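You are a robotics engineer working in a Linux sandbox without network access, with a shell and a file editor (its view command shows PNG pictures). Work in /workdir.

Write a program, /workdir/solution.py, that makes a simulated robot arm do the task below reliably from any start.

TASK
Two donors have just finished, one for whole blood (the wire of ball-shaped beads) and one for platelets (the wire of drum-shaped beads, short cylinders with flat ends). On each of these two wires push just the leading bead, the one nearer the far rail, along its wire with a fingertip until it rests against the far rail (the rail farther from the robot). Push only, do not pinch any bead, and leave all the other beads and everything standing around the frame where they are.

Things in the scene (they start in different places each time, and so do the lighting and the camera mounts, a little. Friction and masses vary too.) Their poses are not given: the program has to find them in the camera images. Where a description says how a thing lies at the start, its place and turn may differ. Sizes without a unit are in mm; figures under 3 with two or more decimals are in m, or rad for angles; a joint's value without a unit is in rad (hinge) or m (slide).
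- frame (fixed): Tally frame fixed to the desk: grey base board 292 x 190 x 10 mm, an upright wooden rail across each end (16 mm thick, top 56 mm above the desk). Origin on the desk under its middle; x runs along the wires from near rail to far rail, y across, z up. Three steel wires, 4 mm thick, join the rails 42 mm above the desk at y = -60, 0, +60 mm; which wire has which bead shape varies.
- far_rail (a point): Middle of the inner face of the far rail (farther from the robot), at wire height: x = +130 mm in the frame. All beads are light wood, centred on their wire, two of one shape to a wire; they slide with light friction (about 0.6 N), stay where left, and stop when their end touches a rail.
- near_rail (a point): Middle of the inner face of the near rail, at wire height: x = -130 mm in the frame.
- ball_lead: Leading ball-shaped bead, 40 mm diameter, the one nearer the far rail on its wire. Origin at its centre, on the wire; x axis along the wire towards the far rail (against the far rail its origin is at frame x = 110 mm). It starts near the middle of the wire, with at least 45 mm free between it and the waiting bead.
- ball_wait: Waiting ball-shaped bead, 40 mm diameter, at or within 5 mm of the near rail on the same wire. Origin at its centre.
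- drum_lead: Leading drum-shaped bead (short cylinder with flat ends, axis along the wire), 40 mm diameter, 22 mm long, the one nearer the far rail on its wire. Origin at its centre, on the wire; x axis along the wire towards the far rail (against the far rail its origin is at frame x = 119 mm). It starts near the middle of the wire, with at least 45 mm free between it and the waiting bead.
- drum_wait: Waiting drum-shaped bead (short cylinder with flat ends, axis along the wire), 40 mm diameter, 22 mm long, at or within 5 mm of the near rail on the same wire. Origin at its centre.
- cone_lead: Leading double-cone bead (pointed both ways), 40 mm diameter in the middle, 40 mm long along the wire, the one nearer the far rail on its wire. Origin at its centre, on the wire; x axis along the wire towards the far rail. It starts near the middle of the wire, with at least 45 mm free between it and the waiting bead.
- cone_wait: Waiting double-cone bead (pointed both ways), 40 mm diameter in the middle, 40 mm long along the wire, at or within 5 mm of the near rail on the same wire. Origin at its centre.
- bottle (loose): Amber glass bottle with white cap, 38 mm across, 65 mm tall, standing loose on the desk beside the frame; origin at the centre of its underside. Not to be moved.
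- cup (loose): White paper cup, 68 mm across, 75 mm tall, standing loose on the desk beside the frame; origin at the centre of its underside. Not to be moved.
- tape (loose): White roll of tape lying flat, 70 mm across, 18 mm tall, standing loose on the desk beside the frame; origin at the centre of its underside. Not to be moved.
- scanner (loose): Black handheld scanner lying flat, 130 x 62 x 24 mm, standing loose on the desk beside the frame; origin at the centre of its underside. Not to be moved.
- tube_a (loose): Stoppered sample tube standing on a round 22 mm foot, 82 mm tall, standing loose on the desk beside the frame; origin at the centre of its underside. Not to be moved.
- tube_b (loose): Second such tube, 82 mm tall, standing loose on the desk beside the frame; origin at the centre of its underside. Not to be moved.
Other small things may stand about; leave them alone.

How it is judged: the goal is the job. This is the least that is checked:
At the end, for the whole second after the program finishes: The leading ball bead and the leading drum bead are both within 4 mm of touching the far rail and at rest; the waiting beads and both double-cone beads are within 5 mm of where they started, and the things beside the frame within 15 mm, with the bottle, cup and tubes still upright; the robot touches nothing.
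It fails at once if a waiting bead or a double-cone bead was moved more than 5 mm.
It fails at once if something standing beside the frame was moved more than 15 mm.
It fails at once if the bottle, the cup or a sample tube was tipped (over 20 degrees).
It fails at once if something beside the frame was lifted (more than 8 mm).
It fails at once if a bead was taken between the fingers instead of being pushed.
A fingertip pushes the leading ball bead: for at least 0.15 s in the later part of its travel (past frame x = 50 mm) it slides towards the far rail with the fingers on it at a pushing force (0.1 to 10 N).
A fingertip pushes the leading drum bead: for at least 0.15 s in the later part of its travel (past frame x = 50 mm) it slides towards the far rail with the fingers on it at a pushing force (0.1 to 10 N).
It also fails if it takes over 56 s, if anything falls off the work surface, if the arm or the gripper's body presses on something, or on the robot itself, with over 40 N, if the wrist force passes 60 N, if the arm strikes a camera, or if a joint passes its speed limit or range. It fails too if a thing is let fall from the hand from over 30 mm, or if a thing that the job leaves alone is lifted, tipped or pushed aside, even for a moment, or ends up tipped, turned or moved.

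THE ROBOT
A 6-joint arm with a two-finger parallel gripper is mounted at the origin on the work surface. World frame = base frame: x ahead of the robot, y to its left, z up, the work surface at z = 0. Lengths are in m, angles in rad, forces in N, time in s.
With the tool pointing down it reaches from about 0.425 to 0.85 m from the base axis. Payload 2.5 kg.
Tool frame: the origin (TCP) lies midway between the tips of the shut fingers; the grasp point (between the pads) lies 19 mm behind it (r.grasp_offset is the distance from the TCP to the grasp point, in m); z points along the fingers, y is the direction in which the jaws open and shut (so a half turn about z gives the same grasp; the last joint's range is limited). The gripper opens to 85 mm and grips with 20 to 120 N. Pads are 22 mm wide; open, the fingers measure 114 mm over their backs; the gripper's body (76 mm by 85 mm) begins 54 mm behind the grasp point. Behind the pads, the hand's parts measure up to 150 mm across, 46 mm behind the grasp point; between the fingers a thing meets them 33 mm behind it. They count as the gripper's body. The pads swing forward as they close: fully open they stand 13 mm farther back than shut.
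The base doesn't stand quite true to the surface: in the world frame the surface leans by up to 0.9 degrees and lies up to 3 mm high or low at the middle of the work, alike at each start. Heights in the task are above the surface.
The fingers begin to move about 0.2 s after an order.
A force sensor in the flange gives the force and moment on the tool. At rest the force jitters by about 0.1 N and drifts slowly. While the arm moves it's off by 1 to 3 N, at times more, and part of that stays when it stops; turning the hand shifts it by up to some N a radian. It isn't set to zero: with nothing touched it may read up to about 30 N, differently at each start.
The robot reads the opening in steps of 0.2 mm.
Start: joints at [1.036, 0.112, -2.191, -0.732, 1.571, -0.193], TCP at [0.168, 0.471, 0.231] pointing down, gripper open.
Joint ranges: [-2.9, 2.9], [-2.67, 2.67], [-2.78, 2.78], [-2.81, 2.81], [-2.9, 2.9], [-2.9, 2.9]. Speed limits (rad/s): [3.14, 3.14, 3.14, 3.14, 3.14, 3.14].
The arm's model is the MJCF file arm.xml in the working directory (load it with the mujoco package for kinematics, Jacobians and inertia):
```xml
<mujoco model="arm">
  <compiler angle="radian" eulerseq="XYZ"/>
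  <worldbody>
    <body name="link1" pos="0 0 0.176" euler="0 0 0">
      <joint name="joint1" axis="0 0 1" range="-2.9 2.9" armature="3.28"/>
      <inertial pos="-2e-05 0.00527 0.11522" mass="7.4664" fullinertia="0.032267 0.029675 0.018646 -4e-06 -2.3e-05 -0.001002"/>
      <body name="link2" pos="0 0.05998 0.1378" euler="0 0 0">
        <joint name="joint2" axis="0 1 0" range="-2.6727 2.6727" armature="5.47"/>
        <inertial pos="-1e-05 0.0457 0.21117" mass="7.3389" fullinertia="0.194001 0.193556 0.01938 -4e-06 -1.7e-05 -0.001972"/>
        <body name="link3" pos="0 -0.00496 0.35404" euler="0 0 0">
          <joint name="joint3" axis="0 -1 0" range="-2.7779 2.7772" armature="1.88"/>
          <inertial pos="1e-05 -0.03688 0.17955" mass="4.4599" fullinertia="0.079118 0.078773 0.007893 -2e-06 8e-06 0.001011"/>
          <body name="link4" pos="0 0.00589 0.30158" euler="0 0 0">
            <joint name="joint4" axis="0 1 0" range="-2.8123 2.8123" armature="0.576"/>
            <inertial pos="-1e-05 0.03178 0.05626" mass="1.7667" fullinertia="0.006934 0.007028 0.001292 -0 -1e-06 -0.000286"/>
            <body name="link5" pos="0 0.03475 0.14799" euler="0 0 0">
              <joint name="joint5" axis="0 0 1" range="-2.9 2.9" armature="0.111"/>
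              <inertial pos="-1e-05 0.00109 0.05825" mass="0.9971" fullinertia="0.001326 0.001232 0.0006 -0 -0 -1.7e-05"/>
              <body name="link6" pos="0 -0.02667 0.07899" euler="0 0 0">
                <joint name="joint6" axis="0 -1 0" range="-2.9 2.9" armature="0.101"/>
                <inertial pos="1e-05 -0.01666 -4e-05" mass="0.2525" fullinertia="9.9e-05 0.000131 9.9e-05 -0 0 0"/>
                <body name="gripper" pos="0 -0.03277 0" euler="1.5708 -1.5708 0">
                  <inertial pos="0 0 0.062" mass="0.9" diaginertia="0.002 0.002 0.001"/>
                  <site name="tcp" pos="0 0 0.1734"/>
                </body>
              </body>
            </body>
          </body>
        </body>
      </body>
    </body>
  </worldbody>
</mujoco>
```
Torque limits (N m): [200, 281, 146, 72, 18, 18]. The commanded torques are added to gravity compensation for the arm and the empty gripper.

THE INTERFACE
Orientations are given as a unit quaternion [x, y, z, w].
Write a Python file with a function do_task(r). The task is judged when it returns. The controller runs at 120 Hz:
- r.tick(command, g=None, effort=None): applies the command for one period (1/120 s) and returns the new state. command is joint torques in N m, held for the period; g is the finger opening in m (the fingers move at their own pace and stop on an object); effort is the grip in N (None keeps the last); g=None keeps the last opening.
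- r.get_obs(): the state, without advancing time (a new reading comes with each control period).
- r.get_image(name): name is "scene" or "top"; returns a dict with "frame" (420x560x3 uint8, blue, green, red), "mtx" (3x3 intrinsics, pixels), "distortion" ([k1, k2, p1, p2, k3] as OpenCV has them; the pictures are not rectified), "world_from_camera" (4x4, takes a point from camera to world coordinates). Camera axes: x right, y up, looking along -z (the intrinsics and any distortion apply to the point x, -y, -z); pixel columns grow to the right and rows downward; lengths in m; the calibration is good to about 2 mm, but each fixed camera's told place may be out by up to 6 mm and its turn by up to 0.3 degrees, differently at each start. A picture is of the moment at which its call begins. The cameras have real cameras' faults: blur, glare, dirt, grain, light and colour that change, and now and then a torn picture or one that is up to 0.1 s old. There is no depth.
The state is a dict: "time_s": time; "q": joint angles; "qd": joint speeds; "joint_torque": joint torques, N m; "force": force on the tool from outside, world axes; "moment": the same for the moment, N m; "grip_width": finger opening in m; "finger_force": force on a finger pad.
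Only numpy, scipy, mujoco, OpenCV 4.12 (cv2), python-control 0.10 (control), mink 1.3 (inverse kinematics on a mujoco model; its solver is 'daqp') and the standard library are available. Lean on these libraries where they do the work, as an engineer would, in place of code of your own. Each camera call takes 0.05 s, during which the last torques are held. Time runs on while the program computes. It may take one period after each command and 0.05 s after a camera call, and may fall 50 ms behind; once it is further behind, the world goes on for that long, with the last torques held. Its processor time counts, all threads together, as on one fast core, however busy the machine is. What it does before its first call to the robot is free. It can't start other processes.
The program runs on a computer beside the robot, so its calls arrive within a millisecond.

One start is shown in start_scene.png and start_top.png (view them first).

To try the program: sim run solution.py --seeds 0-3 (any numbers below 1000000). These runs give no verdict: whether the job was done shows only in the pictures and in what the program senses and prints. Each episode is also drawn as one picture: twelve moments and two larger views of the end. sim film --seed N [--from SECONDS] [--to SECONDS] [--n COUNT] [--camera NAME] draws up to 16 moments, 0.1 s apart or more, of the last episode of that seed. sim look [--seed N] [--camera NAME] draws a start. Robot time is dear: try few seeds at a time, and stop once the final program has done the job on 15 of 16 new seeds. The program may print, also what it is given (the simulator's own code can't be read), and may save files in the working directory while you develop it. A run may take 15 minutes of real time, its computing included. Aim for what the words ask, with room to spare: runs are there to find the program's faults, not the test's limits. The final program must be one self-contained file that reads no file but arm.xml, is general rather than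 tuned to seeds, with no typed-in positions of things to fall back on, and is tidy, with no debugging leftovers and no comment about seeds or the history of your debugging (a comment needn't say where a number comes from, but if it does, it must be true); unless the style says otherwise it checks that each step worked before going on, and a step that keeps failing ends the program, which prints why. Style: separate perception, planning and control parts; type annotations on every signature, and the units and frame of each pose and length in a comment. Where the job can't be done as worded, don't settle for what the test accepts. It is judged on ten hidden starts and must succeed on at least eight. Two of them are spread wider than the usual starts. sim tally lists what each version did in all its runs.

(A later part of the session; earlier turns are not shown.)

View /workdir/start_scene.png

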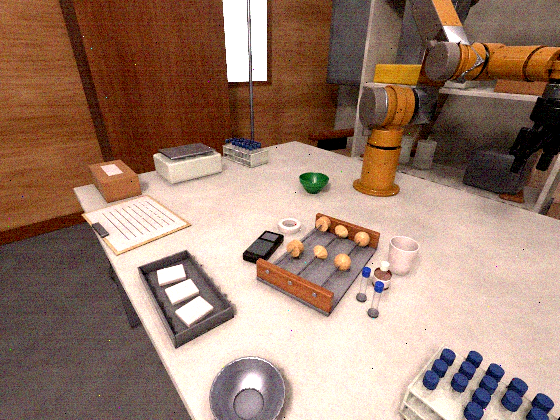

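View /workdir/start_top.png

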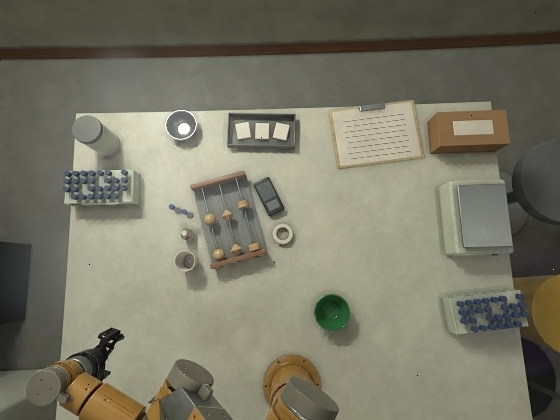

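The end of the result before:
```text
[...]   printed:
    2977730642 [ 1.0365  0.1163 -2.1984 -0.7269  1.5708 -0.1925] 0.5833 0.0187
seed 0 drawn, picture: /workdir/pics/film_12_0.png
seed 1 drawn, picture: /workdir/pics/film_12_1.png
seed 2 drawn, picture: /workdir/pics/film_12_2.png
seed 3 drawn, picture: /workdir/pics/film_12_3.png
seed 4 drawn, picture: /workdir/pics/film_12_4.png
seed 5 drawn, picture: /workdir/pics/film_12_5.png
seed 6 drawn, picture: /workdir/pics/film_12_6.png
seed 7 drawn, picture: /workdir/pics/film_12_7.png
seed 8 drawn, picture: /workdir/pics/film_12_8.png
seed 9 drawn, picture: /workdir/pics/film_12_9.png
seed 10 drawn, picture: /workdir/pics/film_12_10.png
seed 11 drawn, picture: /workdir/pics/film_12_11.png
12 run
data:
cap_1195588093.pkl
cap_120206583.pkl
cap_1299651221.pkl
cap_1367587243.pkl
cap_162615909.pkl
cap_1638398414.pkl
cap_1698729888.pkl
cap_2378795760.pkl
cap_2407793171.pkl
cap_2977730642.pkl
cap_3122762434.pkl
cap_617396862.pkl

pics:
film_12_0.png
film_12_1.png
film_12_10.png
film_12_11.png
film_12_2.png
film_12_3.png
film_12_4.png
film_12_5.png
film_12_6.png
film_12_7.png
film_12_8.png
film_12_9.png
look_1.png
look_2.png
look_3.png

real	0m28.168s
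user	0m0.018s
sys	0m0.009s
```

```bash
cd /workdir; i=0; for k in 2407793171 1195588093 162615909 1299651221 617396862 3122762434 1638398414 120206583 1367587243 1698729888 2378795760 2977730642; do mv data/cap_$k.pkl data/s$i.pkl; i=$((i+1)); done
cat > /tmp/v.py <<'E'
import pickle,cv2,numpy as np
np.set_printoptions(precision=3,suppress=True)
for c,b in (('top',(170,130,390,300)),('scene',(200,160,440,340))):
    T=[]
    for s in range(12):
        d=pickle.load(open(f'data/s{s}.pkl','rb'))[c]
        im=np.median([x['frame'] for x in d],0).astype(np.uint8)
        print(c,d[0]['world_from_camera'][:3,3],d[0]['mtx'][0,0],d[0]['distortion'],[round(x['frame'].mean()) for x in d])
        T.append(cv2.resize(im[b[1]:b[3],b[0]:b[2]],None,fx=2,fy=2,interpolation=cv2.INTER_CUBIC))
    cv2.imwrite(f'/tmp/{c}.png',np.vstack([np.hstack(T[i:i+4]) for i in (0,4,8)]))
E
python /tmp/v.py
```

View /tmp/top.png

View /tmp/scene.png

```text
top [0.357 0.024 1.197] 349.5625 [0.034 0.    0.    0.    0.   ] [135, 135, 123, 135, 120]
top [0.356 0.044 1.179] 349.5625 [0.034 0.    0.    0.    0.   ] [167, 167, 167, 161, 168]
top [0.354 0.016 1.18 ] 349.5625 [0.034 0.    0.    0.    0.   ] [130, 141, 121, 123, 122]
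top [0.383 0.012 1.213] 349.5625 [0.034 0.    0.    0.    0.   ] [126, 126, 126, 125, 113]
top [0.373 0.015 1.202] 349.5625 [0.034 0.    0.    0.    0.   ] [140, 130, 130, 137, 126]
top [0.36  0.024 1.21 ] 349.5625 [0.034 0.    0.    0.    0.   ] [155, 164, 164, 171, 147]
top [0.352 0.028 1.177] 349.5625 [0.034 0.    0.    0.    0.   ] [149, 154, 149, 132, 148]
top [0.341 0.024 1.187] 349.5625 [0.034 0.    0.    0.    0.   ] [128, 128, 120, 128, 128]
top [0.357 0.038 1.213] 349.5625 [0.034 0.    0.    0.    0.   ] [108, 126, 98, 125, 125]
top [0.371 0.019 1.196] 349.5625 [0.034 0.    0.    0.    0.   ] [186, 186, 182, 167, 186]
top [0.353 0.017 1.2  ] 349.5625 [0.034 0.    0.    0.    0.   ] [145, 151, 149, 145, 145]
top [0.368 0.025 1.213] 349.5625 [0.034 0.    0.    0.    0.   ] [206, 221, 205, 185, 212]
scene [1.028 0.569 0.484] 288.98333333333335 [-0.003  0.001  0.     0.     0.   ] [129, 128, 128, 128, 128]
scene [1.012 0.589 0.484] 288.98333333333335 [-0.003  0.001  0.     0.     0.   ] [107, 107, 107, 107, 107]
scene [1.    0.595 0.478] 288.98333333333335 [-0.003  0.001  0.     0.     0.   ] [115, 116, 116, 116, 116]
scene [1.017 0.595 0.479] 288.98333333333335 [-0.003  0.001  0.     0.     0.   ] [128, 128, 128, 128, 128]
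scene [1.041 0.585 0.473] 288.98333333333335 [-0.003  0.001  0.     0.     0.   ] [97, 97, 97, 98, 97]
scene [1.04 0.59 0.48] 288.98333333333335 [-0.003  0.001  0.     0.     0.   ] [108, 108, 108, 108, 108]
scene [1.03  0.597 0.489] 288.98333333333335 [-0.003  0.001  0.     0.     0.   ] [123, 123, 123, 123, 123]
scene [1.003 0.575 0.459] 288.98333333333335 [-0.003  0.001  0.     0.     0.   ] [50, 50, 50, 50, 50]
scene [1.027 0.608 0.478] 288.98333333333335 [-0.003  0.001  0.     0.     0.   ] [145, 145, 145, 145, 145]
scene [0.999 0.589 0.487] 288.98333333333335 [-0.003  0.001  0.     0.     0.   ] [130, 130, 130, 130, 130]
scene [1.038 0.582 0.461] 288.98333333333335 [-0.003  0.001  0.     0.     0.   ] [109, 109, 109, 109, 109]
scene [1.01  0.584 0.492] 288.98333333333335 [-0.003  0.001  0.     0.     0.   ] [69, 69, 69, 69, 69]
```

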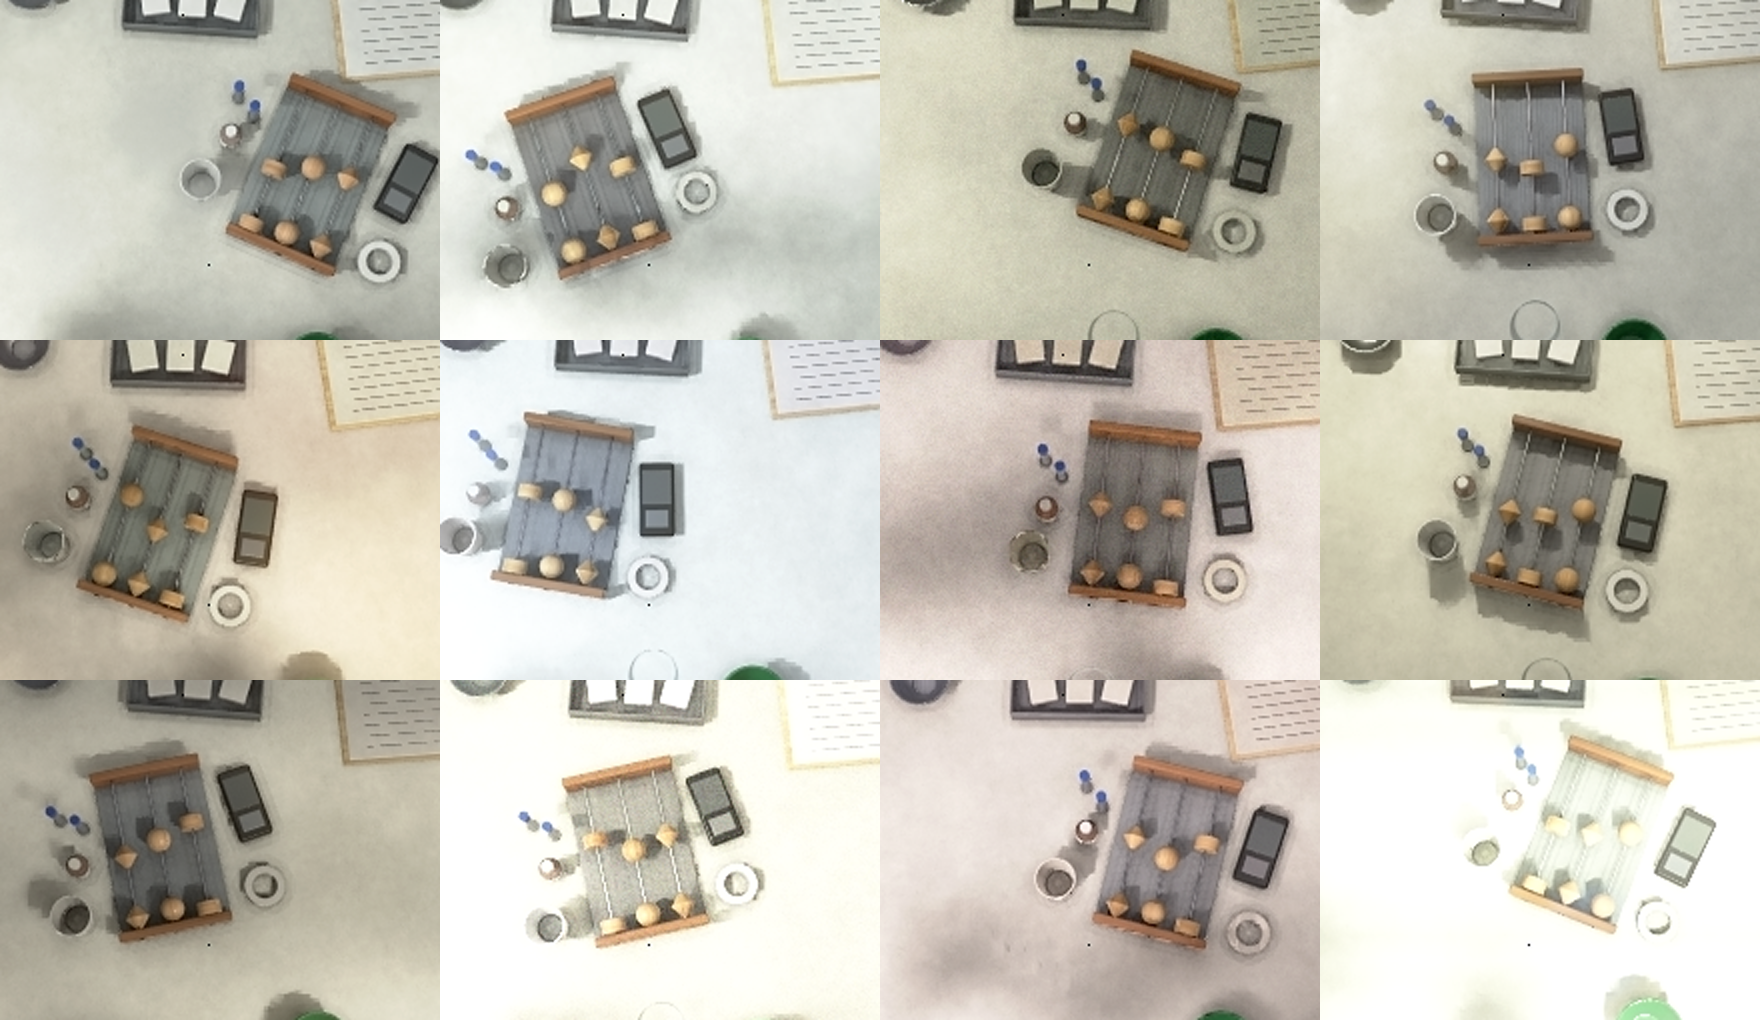

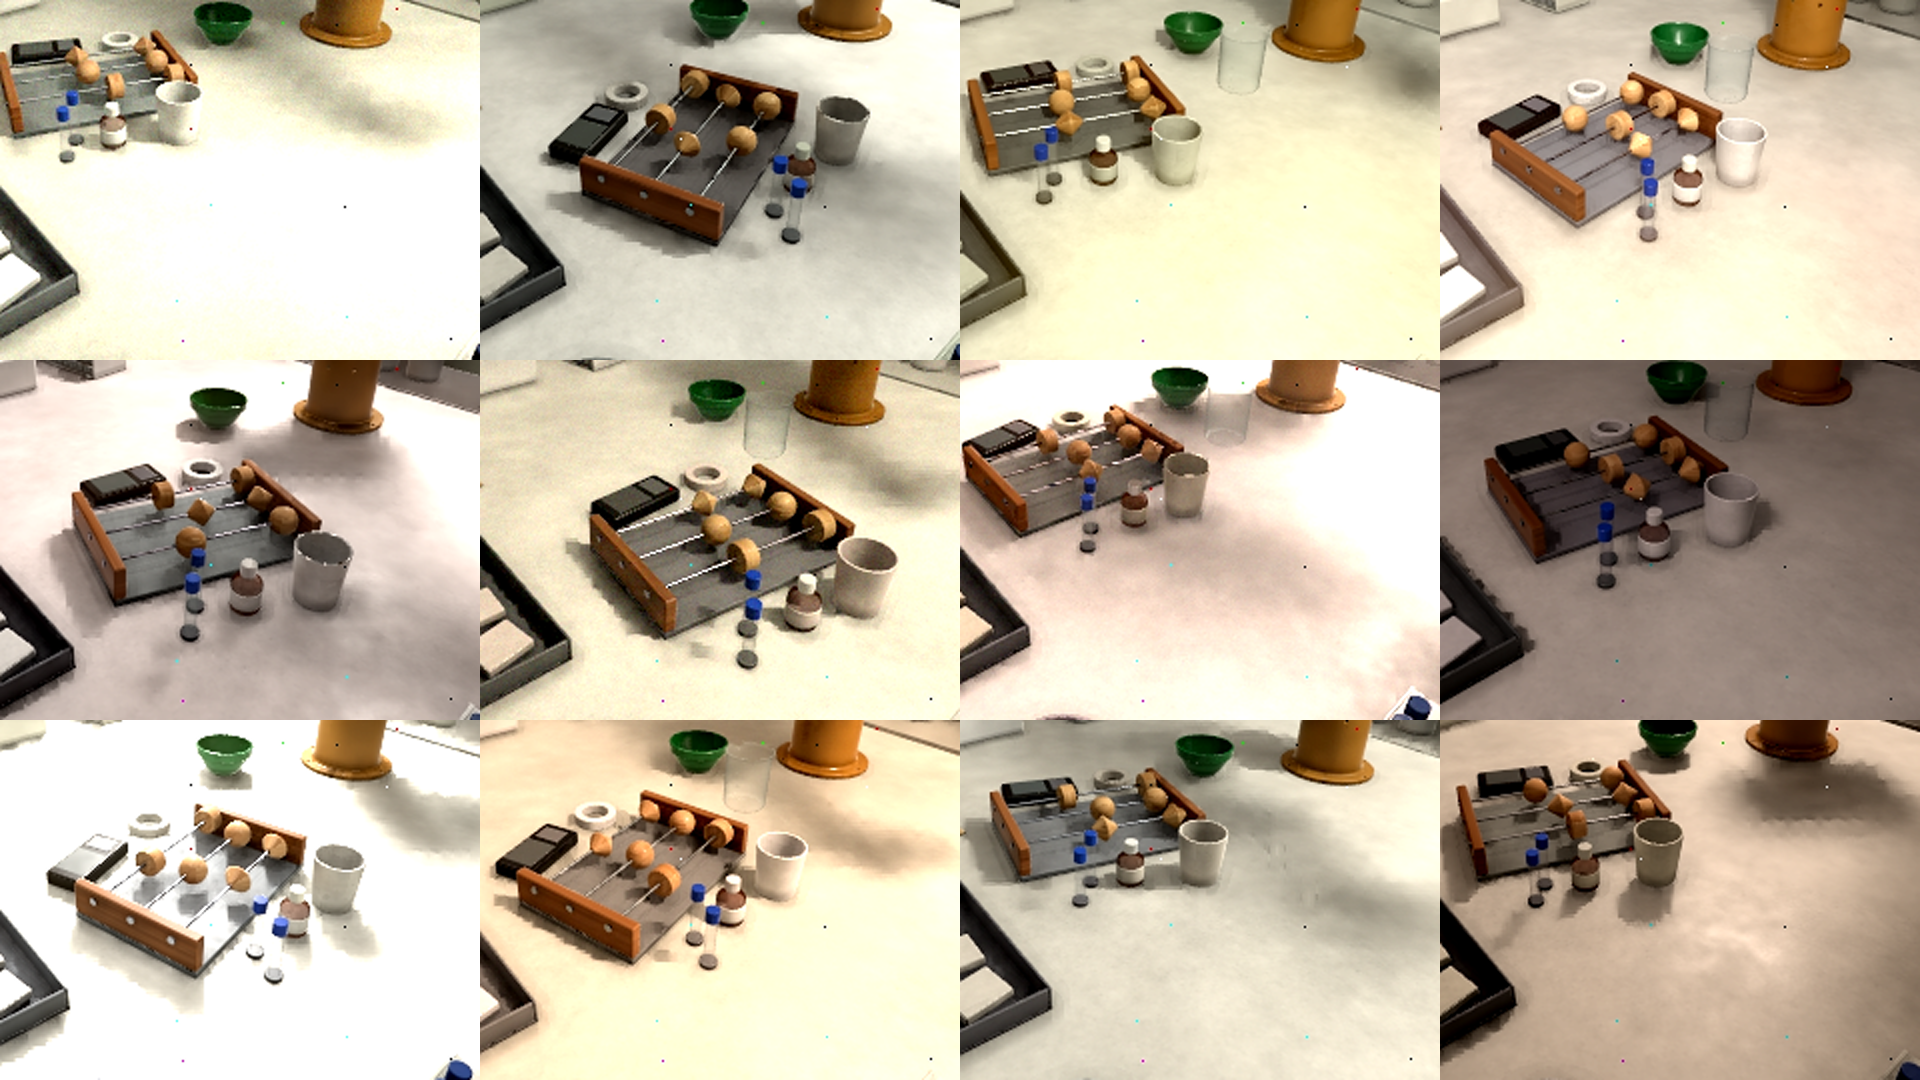

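```bash
cd /workdir; cat > part_head.py <<'E'
"""Push the leading ball bead and the leading drum bead of a tally frame to its far rail.

The frame and beads are found by fitting their silhouettes to both cameras. Two light touches on
the fixed far rail then remove the errors in height and along the wires. Each bead is pushed with
the back of one fingertip of the shut gripper, and the result is checked by touch and by camera.

Lengths are in m, angles in rad, forces in N and times in s. Coordinates are named as follows.
  world: the robot's base; x ahead, y left, z up.
  frame: on the desk under the tally frame's middle; x along the wires to the far rail, z up.
  tool:  at the TCP; z along the fingers, y the way the jaws open.
"""
from __future__ import annotations

import itertools
from dataclasses import dataclass, replace
from typing import Any

import cv2
import mink
import mujoco
import numpy as np
from scipy.optimize import least_squares
from scipy.spatial.transform import Rotation
from scipy.special import expit

Array = np.ndarray

# The tally frame (m, frame coordinates).
BOARD_HALF_X = 0.146
BOARD_HALF_Y = 0.095
BOARD_TOP = 0.010
RAIL_FACE_X = 0.130
RAIL_TOP = 0.056
WIRE_Y = (-0.060, 0.0, 0.060)
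WIRE_Z = 0.042
BEAD_RADIUS = 0.020
BEAD_HALF_LENGTH = {"ball": 0.020, "drum": 0.011, "cone": 0.020}
WAITING_SLACK = 0.005  # largest gap between a waiting bead and the near rail
TARGET_SHAPES = ("ball", "drum")


class StepFailed(Exception):
    """A step of the job did not work; the message says why."""


@dataclass(frozen=True)
class Tally:
    """Where the tally frame stands and how its beads lie. Wires are in the order of WIRE_Y."""

    origin: Array  # m, world
    yaw: float  # rad, about world z, from world x to frame x
    shapes: tuple[str, ...]
    lead_x: Array  # m, frame x of the centre of each leading bead

    @property
    def rotation(self) -> Array:
        """World-from-frame rotation matrix."""
        cos, sin = np.cos(self.yaw), np.sin(self.yaw)
        return np.array([[cos, -sin, 0.0], [sin, cos, 0.0], [0.0, 0.0, 1.0]])

    def to_world(self, points: Array) -> Array:
        """Points (m, frame) to points (m, world)."""
        return points @ self.rotation.T + self.origin

    def to_frame(self, points: Array) -> Array:
        """Points (m, world) to points (m, frame)."""
        return (points - self.origin) @ self.rotation


E
cat > part_perc.py <<'E'
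# ------------------------------------------------------------------------------------------------
# Perception
# ------------------------------------------------------------------------------------------------

SEARCH_X = (0.20, 1.00)  # m, world: the stretch of desk searched for the frame
SEARCH_Y = (-0.55, 0.55)  # m, world
SEARCH_CELL = 0.004  # m, cell size of the desk map
EDGE_SOFTNESS = 0.4  # pixels, blur of the modelled outlines
MIN_EXPLAINED = 0.5  # share of a picture's colour variance that a trusted fit must explain
MIN_SHAPE_MARGIN = 0.03  # how much worse (log misfit) the next best order of shapes must fit
MAX_CAMERA_DISAGREEMENT = 0.035  # m, between the frame origins seen by the two cameras
TOP_WEIGHT = 0.65  # share of the top camera in the combined frame position


class View:
    """One camera's calibration and its picture as colour ratios, which shadows hardly change."""

    def __init__(self, shots: list[dict[str, Any]]) -> None:
        # The median over several shots removes tears, grain and flicker.
        stack = np.stack([shot["frame"] for shot in shots])
        log_bgr = np.log(np.median(stack, axis=0).astype(np.float32) + 25.0)
        self.chroma = log_bgr[..., 2:] - log_bgr[..., :2]  # log red/blue and log red/green
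        pose = np.asarray(shots[0]["world_from_camera"], float)  # m, world
        self.position = pose[:3, 3]  # m, world
        self.axes = pose[:3, :3] * [1.0, -1.0, -1.0]  # OpenCV's camera axes, world
        self.intrinsics = np.asarray(shots[0]["mtx"], float)
        self.distortion = np.asarray(shots[0]["distortion"], float)

    def project(self, points: Array) -> Array:
        """Points (m, world) to pixels (column, row)."""
        local = (points - self.position) @ self.axes
        zero = np.zeros(3)
        return cv2.projectPoints(local, zero, zero, self.intrinsics, self.distortion)[0][:, 0]


def box_corners(x_from: float, x_to: float, z_from: float, z_to: float) -> Array:
    """Corners (m, frame) of a box as wide as the board, between the given limits (m, frame)."""
    sides = (-BOARD_HALF_Y, BOARD_HALF_Y)
    return np.array(list(itertools.product((x_from, x_to), sides, (z_from, z_to))))


def revolve(profile: list[tuple[float, float]]) -> Array:
    """Surface points (m, about the bead's centre) from rings given as (x, radius) in m."""
    turns = np.linspace(0.0, 2 * np.pi, 16, endpoint=False)
    return np.array([(x, r * np.cos(a), r * np.sin(a)) for x, r in profile for a in turns])


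BOARD = box_corners(-BOARD_HALF_X, BOARD_HALF_X, 0.0, BOARD_TOP)
RAILS = {side: box_corners(side * RAIL_FACE_X, side * BOARD_HALF_X, BOARD_TOP, RAIL_TOP)
         for side in (-1, 1)}
BEADS = {
    "ball": revolve([(BEAD_RADIUS * np.cos(a), BEAD_RADIUS * np.sin(a))
                     for a in np.linspace(0.2, np.pi - 0.2, 7)]),
    "drum": revolve([(side * BEAD_HALF_LENGTH["drum"], BEAD_RADIUS) for side in (-1, 1)]),
    "cone": revolve([(-BEAD_HALF_LENGTH["cone"], 0.003), (0.0, BEAD_RADIUS),
                     (BEAD_HALF_LENGTH["cone"], 0.003)]),
}
DESK_PAINT, BOARD_PAINT, NEAR_RAIL_PAINT, FAR_RAIL_PAINT, BEAD_PAINT = range(5)


def solids(tally: Tally, eye: Array) -> list[tuple[int, Array]]:
    """The convex parts as (paint, points in m, frame), back to front as seen from eye (m, frame)."""
    beads = []
    for shape, y, lead_x in zip(tally.shapes, WIRE_Y, tally.lead_x):
        waiting_x = -RAIL_FACE_X + WAITING_SLACK / 2 + BEAD_HALF_LENGTH[shape]
        beads += [(shape, np.array([x, y, WIRE_Z])) for x in (waiting_x, lead_x)]
    beads.sort(key=lambda bead: -np.linalg.norm(bead[1] - eye))
    parts = [(BEAD_PAINT, BEADS[shape] + centre) for shape, centre in beads]
    for side, paint in ((-1, NEAR_RAIL_PAINT), (1, FAR_RAIL_PAINT)):
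        in_front = side * eye[0] > RAIL_FACE_X
        parts.insert(len(parts) if in_front else 0, (paint, RAILS[side]))
    return [(BOARD_PAINT, BOARD)] + parts


def coverage(outline: Array, pixels: Array) -> tuple[Array, Array]:
    """Indices of the pixels near the convex hull of outline (pixels), and the share it covers."""
    low, high = outline.min(axis=0) - 3.0, outline.max(axis=0) + 3.0
    columns, rows = pixels
    near = np.flatnonzero((columns > low[0]) & (columns < high[0])
                          & (rows > low[1]) & (rows < high[1]))
    hull = outline[cv2.convexHull(outline.astype(np.float32), returnPoints=False)[:, 0]]
    edges = np.roll(hull, -1, axis=0) - hull
    inward = edges[:, ::-1] * [-1.0, 1.0] / np.linalg.norm(edges, axis=1, keepdims=True)
    depth = (inward @ pixels[:, near] - np.sum(inward * hull, axis=1, keepdims=True)).min(axis=0)
    return near, expit(depth / EDGE_SOFTNESS)


class SilhouetteFit:
    """Compares a drawing of the tally frame with the patch of a view around a first guess."""

    def __init__(self, view: View, guess: Tally) -> None:
        self.view = view
        envelope = box_corners(-BOARD_HALF_X, BOARD_HALF_X, 0.0, WIRE_Z + BEAD_RADIUS)
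        outline = cv2.convexHull(view.project(guess.to_world(envelope)).round().astype(np.int32))
        mask = cv2.fillConvexPoly(np.zeros(view.chroma.shape[:2], np.uint8), outline, 1)
        rows, columns = np.nonzero(cv2.dilate(mask, np.ones((9, 9), np.uint8)))
        if rows.size == 0:
            raise StepFailed("the frame is out of a camera's view")
        self.pixels = np.array([columns, rows], float)
        self.colours = view.chroma[rows, columns].astype(float)

    def residual(self, tally: Tally) -> Array:
        """Picture minus drawing, with each paint given the colour that fits best."""
        shares = np.zeros((BEAD_PAINT + 1, len(self.colours)))
        shares[DESK_PAINT] = 1.0
        for paint, points in solids(tally, tally.to_frame(self.view.position)):
            near, covered = coverage(self.view.project(tally.to_world(points)), self.pixels)
            shares[:, near] *= 1.0 - covered
            shares[paint, near] += covered
        paints = np.linalg.lstsq(shares @ shares.T, shares @ self.colours, rcond=None)[0]
        return (self.colours - shares.T @ paints).ravel()

    def misfit(self, tally: Tally) -> float:
        """Share of the patch's colour variance that the drawing leaves unexplained."""
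        return float(np.mean(self.residual(tally) ** 2) / (self.colours.var(axis=0).mean() + 1e-9))

    def scan_beads(self, tally: Tally) -> Tally:
        """Place each leading bead roughly, by trying places all along its wire."""
        for wire, shape in enumerate(tally.shapes):
            places = np.linspace(-0.075, RAIL_FACE_X - BEAD_HALF_LENGTH[shape], 16)  # m, frame x
            on_wire = np.arange(len(WIRE_Y)) == wire
            tally = min((replace(tally, lead_x=np.where(on_wire, x, tally.lead_x)) for x in places),
                        key=self.misfit)
        return tally

    def refine(self, tally: Tally) -> Tally:
        """Adjust the frame's place and turn and the leading beads' places to the picture."""
        def moved(step: Array) -> Tally:
            # step: origin x, y (m, world), yaw (rad), three bead places (m, frame x)
            return replace(tally, origin=tally.origin + [step[0], step[1], 0.0],
                           yaw=tally.yaw + step[2], lead_x=tally.lead_x + step[3:])

        scale = 0.005 * np.array([1.0, 1.0, 8.0, 1.0, 1.0, 1.0])
        return moved(least_squares(lambda step: self.residual(moved(step)), np.zeros(6),
                                   x_scale=scale, ftol=2e-3, max_nfev=12).x)


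def frame_template(yaw: float) -> Array:
    """Plan of where a frame turned by yaw (rad, world) shows wood, in SEARCH_CELL cells."""
    steps = np.arange(-48, 49) * SEARCH_CELL
    east, north = np.meshgrid(steps, steps, indexing="ij")  # m, world, from the frame's middle
    x = np.cos(yaw) * east + np.sin(yaw) * north  # m, frame
    y = np.cos(yaw) * north - np.sin(yaw) * east
    rails = (np.abs(x) > RAIL_FACE_X) & (np.abs(x) < BOARD_HALF_X) & (np.abs(y) < BOARD_HALF_Y)
    on_wire = np.min([np.abs(y - wire_y) for wire_y in WIRE_Y], axis=0) < 0.8 * BEAD_RADIUS
    waiting = on_wire & (np.abs(x + RAIL_FACE_X - BEAD_RADIUS) < 0.8 * BEAD_RADIUS)
    leading = on_wire & (np.abs(x) < 0.045)
    return cv2.GaussianBlur((rails + 0.7 * waiting + 0.25 * leading).astype(np.float32), (0, 0), 1)


def search_frame(top: View) -> Tally:
    """Rough pose of the frame, by matching its plan to a map of wood colour over the desk."""
    xs, ys = np.arange(*SEARCH_X, SEARCH_CELL), np.arange(*SEARCH_Y, SEARCH_CELL)  # m, world
    cells = np.stack(np.meshgrid(xs, ys, [WIRE_Z], indexing="ij"), axis=-1).reshape(-1, 3)
    lookup = top.project(cells).reshape(len(xs), len(ys), 2).astype(np.float32)
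    wood = cv2.remap(top.chroma.sum(axis=2), lookup, None, cv2.INTER_LINEAR,
                     borderMode=cv2.BORDER_REPLICATE)
    matches = []
    for yaw in np.radians(np.arange(-88.0, 89.0, 4.0)):
        template = frame_template(yaw)
        _, score, _, (column, row) = cv2.minMaxLoc(
            cv2.matchTemplate(wood, template, cv2.TM_CCOEFF_NORMED))
        half = len(template) // 2
        matches.append((score, xs[row + half], ys[column + half], yaw))
    _, x, y, yaw = max(matches)
    return Tally(np.array([x, y, 0.0]), float(yaw), ("ball",) * 3, np.zeros(3))


def fit_shape_orders(view: View, guess: Tally) -> list[tuple[float, Tally]]:
    """(misfit, best fit) to one view for each way of sharing the shapes out among the wires."""
    guess = SilhouetteFit(view, guess).refine(guess)
    fit = SilhouetteFit(view, guess)
    tallies = [fit.refine(replace(guess, shapes=order))
               for order in itertools.permutations(BEAD_HALF_LENGTH)]
    return [(fit.misfit(tally), tally) for tally in tallies]


def find_tally(top: View, scene: View) -> Tally:
    """Find the frame, the shape on each wire and the leading beads, from both cameras."""
    guess = search_frame(top)
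    from_top = fit_shape_orders(top, SilhouetteFit(top, guess).scan_beads(guess))
    top_misfit, top_best = min(from_top, key=lambda fit: fit[0])
    if top_misfit > 1.0 - MIN_EXPLAINED:
        raise StepFailed(f"the top camera shows no tally frame (misfit {top_misfit:.2f})")
    from_scene = fit_shape_orders(scene, top_best)
    scene_misfit, scene_best = min(from_scene, key=lambda fit: fit[0])
    scene_trusted = (scene_misfit < 1.0 - MIN_EXPLAINED and
                     np.linalg.norm(scene_best.origin - top_best.origin) < MAX_CAMERA_DISAGREEMENT)

    scores = np.log([misfit for misfit, _ in from_top])
    if scene_trusted:
        scores += np.log([misfit for misfit, _ in from_scene])
    best, second = np.argsort(scores)[:2]
    if scores[second] - scores[best] < MIN_SHAPE_MARGIN:
        raise StepFailed("the bead shapes cannot be told apart")
    tally = from_top[best][1]
    if scene_trusted:
        origin = TOP_WEIGHT * tally.origin + (1.0 - TOP_WEIGHT) * from_scene[best][1].origin
        tally = replace(tally, origin=origin)
    return tally


def find_leading_beads(top: View, tally: Tally) -> Array:
    """Where the leading beads of a known tally frame are now (m, frame x)."""
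    fit = SilhouetteFit(top, tally)
    seen = fit.refine(fit.scan_beads(tally))
    if fit.misfit(seen) > 1.0 - MIN_EXPLAINED:
        raise StepFailed("the top camera no longer shows the frame clearly")
    return seen.lead_x


E
cat part_head.py part_perc.py > perc.py
cat > tperc.py <<'E'
import sys,time,pickle,glob,numpy as np,cv2
cv2.setNumThreads(1)
from perc import *
np.set_printoptions(precision=3,suppress=True,linewidth=200)
rows={'top':[],'scene':[]}
files=sorted(glob.glob(sys.argv[1] if len(sys.argv)>1 else 'data/s*.pkl'),key=lambda f:(len(f),f))
for f in files:
    d=pickle.load(open(f,'rb')); t0=time.process_time()
    top,sc=View(d['top']),View(d['scene'])
    g=search_frame(top); t1=time.process_time()
    A=fit_shape_orders(top,SilhouetteFit(top,g).scan_beads(g)); ma,a=min(A,key=lambda x:x[0])
    B=fit_shape_orders(sc,a); mb,b=min(B,key=lambda x:x[0])
    print(f,a.origin[:2],round(a.yaw,3),a.shapes,a.shapes==b.shapes,a.lead_x,'d',(b.origin-a.origin)[:2]*1e3,round(b.yaw-a.yaw,3),(b.lead_x-a.lead_x)*1e3,'t %.2f %.2f'%(t1-t0,time.process_time()-t1))
    print('    %.3f %.3f'%(ma,mb),np.log([m/ma for m,_ in A]),np.log([m/mb for m,_ in B]))
    for n,v,t in (('top',top,a),('scene',sc,b)):
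        im=np.median([x['frame'] for x in d[n]],0).astype(np.uint8)
        c=v.project(t.to_world(np.array([[0,0,.03]])))[0].astype(int); h=55 if n=='top' else 73; k=440/(2*h)
        im=cv2.resize(im[c[1]-h:c[1]+h,c[0]-h:c[0]+h],(440,440),interpolation=cv2.INTER_CUBIC)
        for p,pts in solids(t,t.to_frame(v.position)):
            cv2.polylines(im,[cv2.convexHull(((v.project(t.to_world(pts))-c+h+.5)*k-.5).round().astype(np.int32))],True,(255,0,0),1)
        rows[n].append(im)
for n,T in rows.items():
    T=T[:12]
    while len(T)%4:T.append(T[0]*0)
    cv2.imwrite(f'/tmp/{n}.png',np.vstack([np.hstack(T[i:i+4]) for i in range(0,len(T),4)]))
E
OMP_NUM_THREADS=1 OPENBLAS_NUM_THREADS=1 python tperc.py
```

View /tmp/top.png

```text
data/s0.pkl [ 0.547 -0.129] -0.387 ('cone', 'ball', 'drum') True [ 0.014  0.008 -0.018] d [-2.627 -3.018] -0.0 [ 2.383  1.993 -0.678] t 0.13 0.58
    0.102 0.350 [0.287 0.093 0.292 0.384 0.    0.319] [0.133 0.049 0.094 0.119 0.    0.115]
data/s1.pkl [0.539 0.135] 0.359 ('drum', 'cone', 'ball') True [-0.004  0.032 -0.009] d [12.74   0.264] -0.003 [-0.737  1.205  2.321] t 0.11 0.65
    0.108 0.236 [0.44  0.317 0.059 0.    0.293 0.383] [0.105 0.027 0.055 0.    0.09  0.116]
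data/s2.pkl [ 0.578 -0.047] -0.325 ('drum', 'ball', 'cone') True [-0.001  0.016  0.022] d [-4.134  6.878] -0.002 [1.852 3.148 1.278] t 0.10 0.59
    0.178 0.399 [0.138 0.251 0.    0.083 0.191 0.139] [0.088 0.099 0.    0.03  0.066 0.084]
data/s3.pkl [0.55  0.034] 0.068 ('ball', 'drum', 'cone') True [ 0.016 -0.02  -0.003] d [5.54  6.848] -0.002 [-2.171 -2.833 -0.45 ] t 0.11 0.60
    0.148 0.276 [0.    0.407 0.346 0.366 0.479 0.143] [0.    0.154 0.064 0.12  0.148 0.056]
data/s4.pkl [0.549 0.116] -0.335 ('drum', 'cone', 'ball') True [ 0.019 -0.015  0.029] d [-5.129 -3.915] -0.006 [1.012 1.823 2.969] t 0.09 0.62
    0.199 0.325 [0.173 0.135 0.055 0.    0.14  0.133] [0.098 0.1   0.036 0.    0.171 0.143]
data/s5.pkl [0.555 0.177] -0.175 ('cone', 'ball', 'drum') True [-0.018  0.006  0.011] d [ 2.606 -1.009] 0.003 [ 1.111  1.057 -0.231] t 0.11 0.62
    0.112 0.382 [0.441 0.158 0.455 0.534 0.    0.429] [0.076 0.062 0.068 0.088 0.    0.039]
data/s6.pkl [ 0.561 -0.044] -0.098 ('drum', 'ball', 'cone') True [ 0.014 -0.01   0.005] d [ 2.937 -1.55 ] -0.008 [ 1.313  0.938 -5.189] t 0.12 0.48
    0.143 0.296 [0.223 0.294 0.    0.075 0.22  0.203] [0.053 0.13  0.    0.08  0.117 0.113]
data/s7.pkl [0.552 0.031] -0.213 ('ball', 'drum', 'cone') True [ 0.014 -0.012 -0.018] d [-1.104  4.08 ] -0.005 [0.453 1.052 1.137] t 0.10 0.52
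    0.153 0.334 [0.    0.37  0.4   0.393 0.463 0.139] [0.    0.106 0.087 0.126 0.126 0.065]
data/s8.pkl [0.553 0.13 ] 0.225 ('drum', 'ball', 'cone') True [ 0.029  0.01  -0.008] d [7.51  3.521] -0.0 [-1.428  1.139  1.167] t 0.09 0.62
    0.162 0.282 [0.23  0.216 0.    0.088 0.145 0.23 ] [0.046 0.116 0.    0.049 0.118 0.095]
data/s9.pkl [0.566 0.079] 0.242 ('cone', 'ball', 'drum') True [0.011 0.    0.03 ] d [-5.852  3.817] -0.01 [ 2.628  0.784 -0.734] t 0.12 0.65
    0.183 0.250 [0.094 0.04  0.139 0.196 0.    0.124] [0.111 0.059 0.121 0.104 0.    0.039]
data/s10.pkl [ 0.547 -0.064] -0.282 ('drum', 'ball', 'cone') True [ 0.026 -0.014  0.007] d [3.196 5.001] -0.009 [ 0.856  1.712 -1.334] t 0.12 0.63
    0.159 0.365 [0.255 0.282 0.    0.096 0.205 0.25 ] [0.102 0.112 0.    0.061 0.093 0.135]
data/s11.pkl [ 0.554 -0.042] -0.381 ('ball', 'cone', 'drum') True [ 0.028  0.005 -0.007] d [ 7.423 -5.5  ] 0.009 [-3.347 -6.082 -0.88 ] t 0.10 0.56
    0.129 0.327 [0.125 0.    0.081 0.058 0.018 0.119] [0.149 0.    0.176 0.161 0.084 0.204]
```

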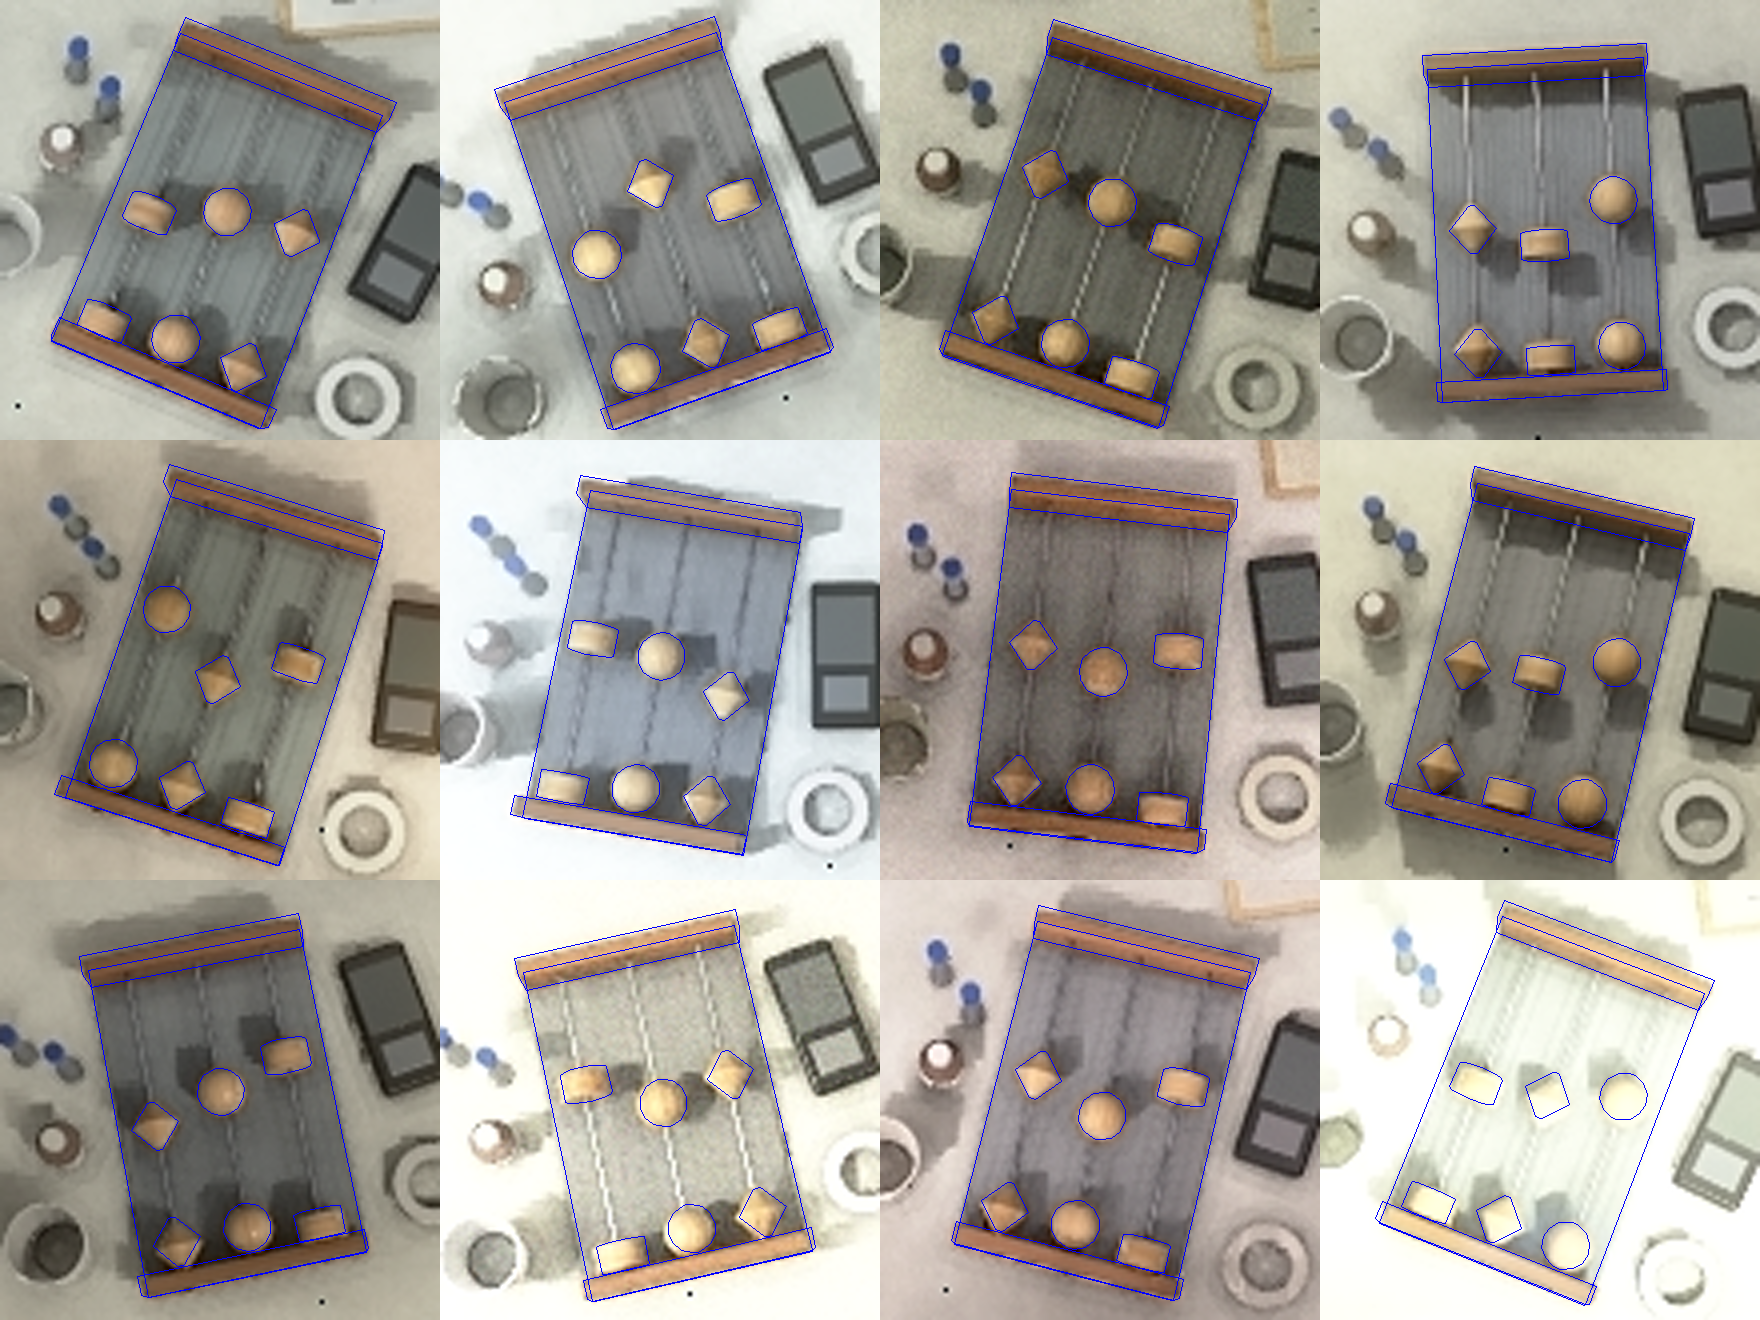

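```bash
cd /workdir; cat > /tmp/tune.py <<'E'
import sys,pickle,numpy as np,cv2,itertools
sys.path.insert(0,'/workdir')
import perc; from perc import *
from multiprocessing import Pool
np.set_printoptions(precision=2,suppress=True,linewidth=200)
D=[pickle.load(open(f'data/s{s}.pkl','rb')) for s in range(12)]
def base(d):
    return find_tally(View(d['top']),View(d['scene']))
T=[base(d) for d in D]
orders=list(itertools.permutations(BEAD_HALF_LENGTH))
def run(a):
    off,soft,grow=a
    perc.expit=lambda x:expit((x*0.4+grow)/soft)
    out=[]
    for c in ('top','scene'):
        m=[];f=[]
        for d,t in zip(D,T):
            v=View(d[c]); l=np.log(np.median([x['frame'] for x in d[c]],0).astype(np.float32)+off); v.chroma=l[...,2:]-l[...,:2]
            A=np.log([x for x,_ in fit_shape_orders(v,t)]); i=orders.index(t.shapes)
            m.append(np.delete(A,i).min()-A[i]); f.append(np.exp(A[i]))
        out.append(f'{c} min {min(m):.3f} mean {np.mean(m):.3f} fit {np.mean(f):.2f} {max(f):.2f}')
    return a,out
with Pool(4) as p:
    for r in p.imap(run,list(itertools.product((25,100,300),(0.4,0.6),(0,0.3,0.6)))): print(r)
E
OMP_NUM_THREADS=1 OPENBLAS_NUM_THREADS=1 python /tmp/tune.py
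```

```text
((25, 0.4, 0), ['top min 0.019 mean 0.088 fit 0.15 0.20', 'scene min 0.027 mean 0.049 fit 0.32 0.40'])
((25, 0.4, 0.3), ['top min 0.019 mean 0.102 fit 0.13 0.18', 'scene min 0.020 mean 0.043 fit 0.34 0.42'])
((25, 0.4, 0.6), ['top min 0.014 mean 0.107 fit 0.13 0.19', 'scene min 0.014 mean 0.034 fit 0.37 0.44'])
((25, 0.6, 0), ['top min 0.019 mean 0.109 fit 0.12 0.17', 'scene min 0.023 mean 0.042 fit 0.32 0.40'])
((25, 0.6, 0.3), ['top min 0.018 mean 0.123 fit 0.11 0.16', 'scene min 0.018 mean 0.037 fit 0.34 0.41'])
((25, 0.6, 0.6), ['top min 0.014 mean 0.123 fit 0.11 0.18', 'scene min 0.010 mean 0.030 fit 0.36 0.43'])
((100, 0.4, 0), ['top min 0.024 mean 0.163 fit 0.10 0.14', 'scene min 0.038 mean 0.064 fit 0.28 0.38'])
((100, 0.4, 0.3), ['top min 0.024 mean 0.181 fit 0.09 0.15', 'scene min 0.027 mean 0.055 fit 0.30 0.39'])
((100, 0.4, 0.6), ['top min 0.018 mean 0.172 fit 0.10 0.16', 'scene min 0.017 mean 0.042 fit 0.33 0.42'])
((100, 0.6, 0), ['top min 0.025 mean 0.222 fit 0.07 0.13', 'scene min 0.031 mean 0.054 fit 0.28 0.38'])
((100, 0.6, 0.3), ['top min 0.024 mean 0.234 fit 0.07 0.13', 'scene min 0.023 mean 0.047 fit 0.30 0.40'])
((100, 0.6, 0.6), ['top min 0.018 mean 0.209 fit 0.08 0.15', 'scene min 0.016 mean 0.038 fit 0.33 0.42'])
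((300, 0.4, 0), ['top min 0.030 mean 0.227 fit 0.09 0.12', 'scene min 0.039 mean 0.069 fit 0.29 0.41'])
((300, 0.4, 0.3), ['top min 0.030 mean 0.231 fit 0.08 0.13', 'scene min 0.026 mean 0.058 fit 0.31 0.43'])
((300, 0.4, 0.6), ['top min 0.023 mean 0.198 fit 0.09 0.15', 'scene min 0.016 mean 0.045 fit 0.34 0.45'])
((300, 0.6, 0), ['top min 0.032 mean 0.319 fit 0.06 0.11', 'scene min 0.031 mean 0.058 fit 0.29 0.41'])
((300, 0.6, 0.3), ['top min 0.030 mean 0.304 fit 0.06 0.11', 'scene min 0.022 mean 0.050 fit 0.31 0.43'])
((300, 0.6, 0.6), ['top min 0.024 mean 0.244 fit 0.07 0.13', 'scene min 0.015 mean 0.040 fit 0.34 0.45'])
```

```bash
cd /workdir; sed -i 's/off,soft,grow=a/off,soft,w=a; grow=0/; s/v.chroma=l\[...,2:\]-l\[...,:2\]/v.chroma=np.dstack([l[...,2:]-l[...,:2],w*l.mean(2)])/; s/product((25,100,300),(0.4,0.6),(0,0.3,0.6))/product((300,3000),(0.5,),(0,0.15,0.3,0.6))/; s/{max(f):.2f}/{max(f):.2f} {np.array(m)}/' /tmp/tune.py; OMP_NUM_THREADS=1 OPENBLAS_NUM_THREADS=1 python /tmp/tune.py
```

```text
((300, 0.5, 0), ['top min 0.032 mean 0.272 fit 0.07 0.11 [0.31 0.21 0.34 0.33 0.22 0.25 0.36 0.43 0.34 0.08 0.38 0.03]', 'scene min 0.035 mean 0.063 fit 0.29 0.41 [0.07 0.07 0.08 0.05 0.05 0.06 0.07 0.12 0.04 0.04 0.08 0.06]'])
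((300, 0.5, 0.15), ['top min 0.027 mean 0.203 fit 0.09 0.14 [0.24 0.17 0.26 0.21 0.17 0.18 0.3  0.25 0.27 0.06 0.29 0.03]', 'scene min 0.030 mean 0.057 fit 0.31 0.44 [0.06 0.06 0.07 0.05 0.04 0.05 0.06 0.11 0.03 0.04 0.07 0.05]'])
((300, 0.5, 0.3), ['top min 0.018 mean 0.121 fit 0.15 0.21 [0.15 0.12 0.15 0.1  0.11 0.11 0.2  0.11 0.17 0.04 0.18 0.02]', 'scene min 0.022 mean 0.045 fit 0.37 0.50 [0.05 0.05 0.05 0.04 0.03 0.04 0.05 0.09 0.02 0.03 0.06 0.04]'])
((300, 0.5, 0.6), ['top min 0.007 mean 0.051 fit 0.27 0.42 [0.07 0.06 0.06 0.03 0.04 0.04 0.09 0.04 0.08 0.02 0.07 0.01]', 'scene min 0.013 mean 0.027 fit 0.50 0.63 [0.02 0.03 0.03 0.04 0.02 0.02 0.03 0.05 0.01 0.02 0.03 0.02]'])
((3000, 0.5, 0), ['top min 0.040 mean 0.312 fit 0.07 0.11 [0.36 0.29 0.38 0.37 0.24 0.27 0.41 0.43 0.41 0.11 0.46 0.04]', 'scene min 0.035 mean 0.064 fit 0.32 0.45 [0.07 0.07 0.1  0.07 0.04 0.05 0.06 0.12 0.03 0.04 0.08 0.04]'])
((3000, 0.5, 0.15), ['top min 0.034 mean 0.233 fit 0.09 0.13 [0.29 0.22 0.28 0.23 0.19 0.2  0.34 0.26 0.32 0.08 0.35 0.03]', 'scene min 0.029 mean 0.058 fit 0.34 0.47 [0.06 0.06 0.09 0.07 0.03 0.04 0.05 0.11 0.03 0.04 0.07 0.04]'])
((3000, 0.5, 0.3), ['top min 0.023 mean 0.138 fit 0.15 0.21 [0.18 0.14 0.17 0.11 0.12 0.11 0.22 0.12 0.21 0.05 0.21 0.02]', 'scene min 0.020 mean 0.046 fit 0.40 0.53 [0.05 0.05 0.06 0.06 0.03 0.03 0.04 0.09 0.02 0.03 0.06 0.03]'])
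((3000, 0.5, 0.6), ['top min 0.009 mean 0.058 fit 0.26 0.42 [0.08 0.07 0.07 0.04 0.05 0.05 0.1  0.04 0.1  0.02 0.08 0.01]', 'scene min 0.011 mean 0.026 fit 0.52 0.65 [0.02 0.03 0.03 0.04 0.01 0.02 0.03 0.05 0.01 0.02 0.03 0.01]'])
```

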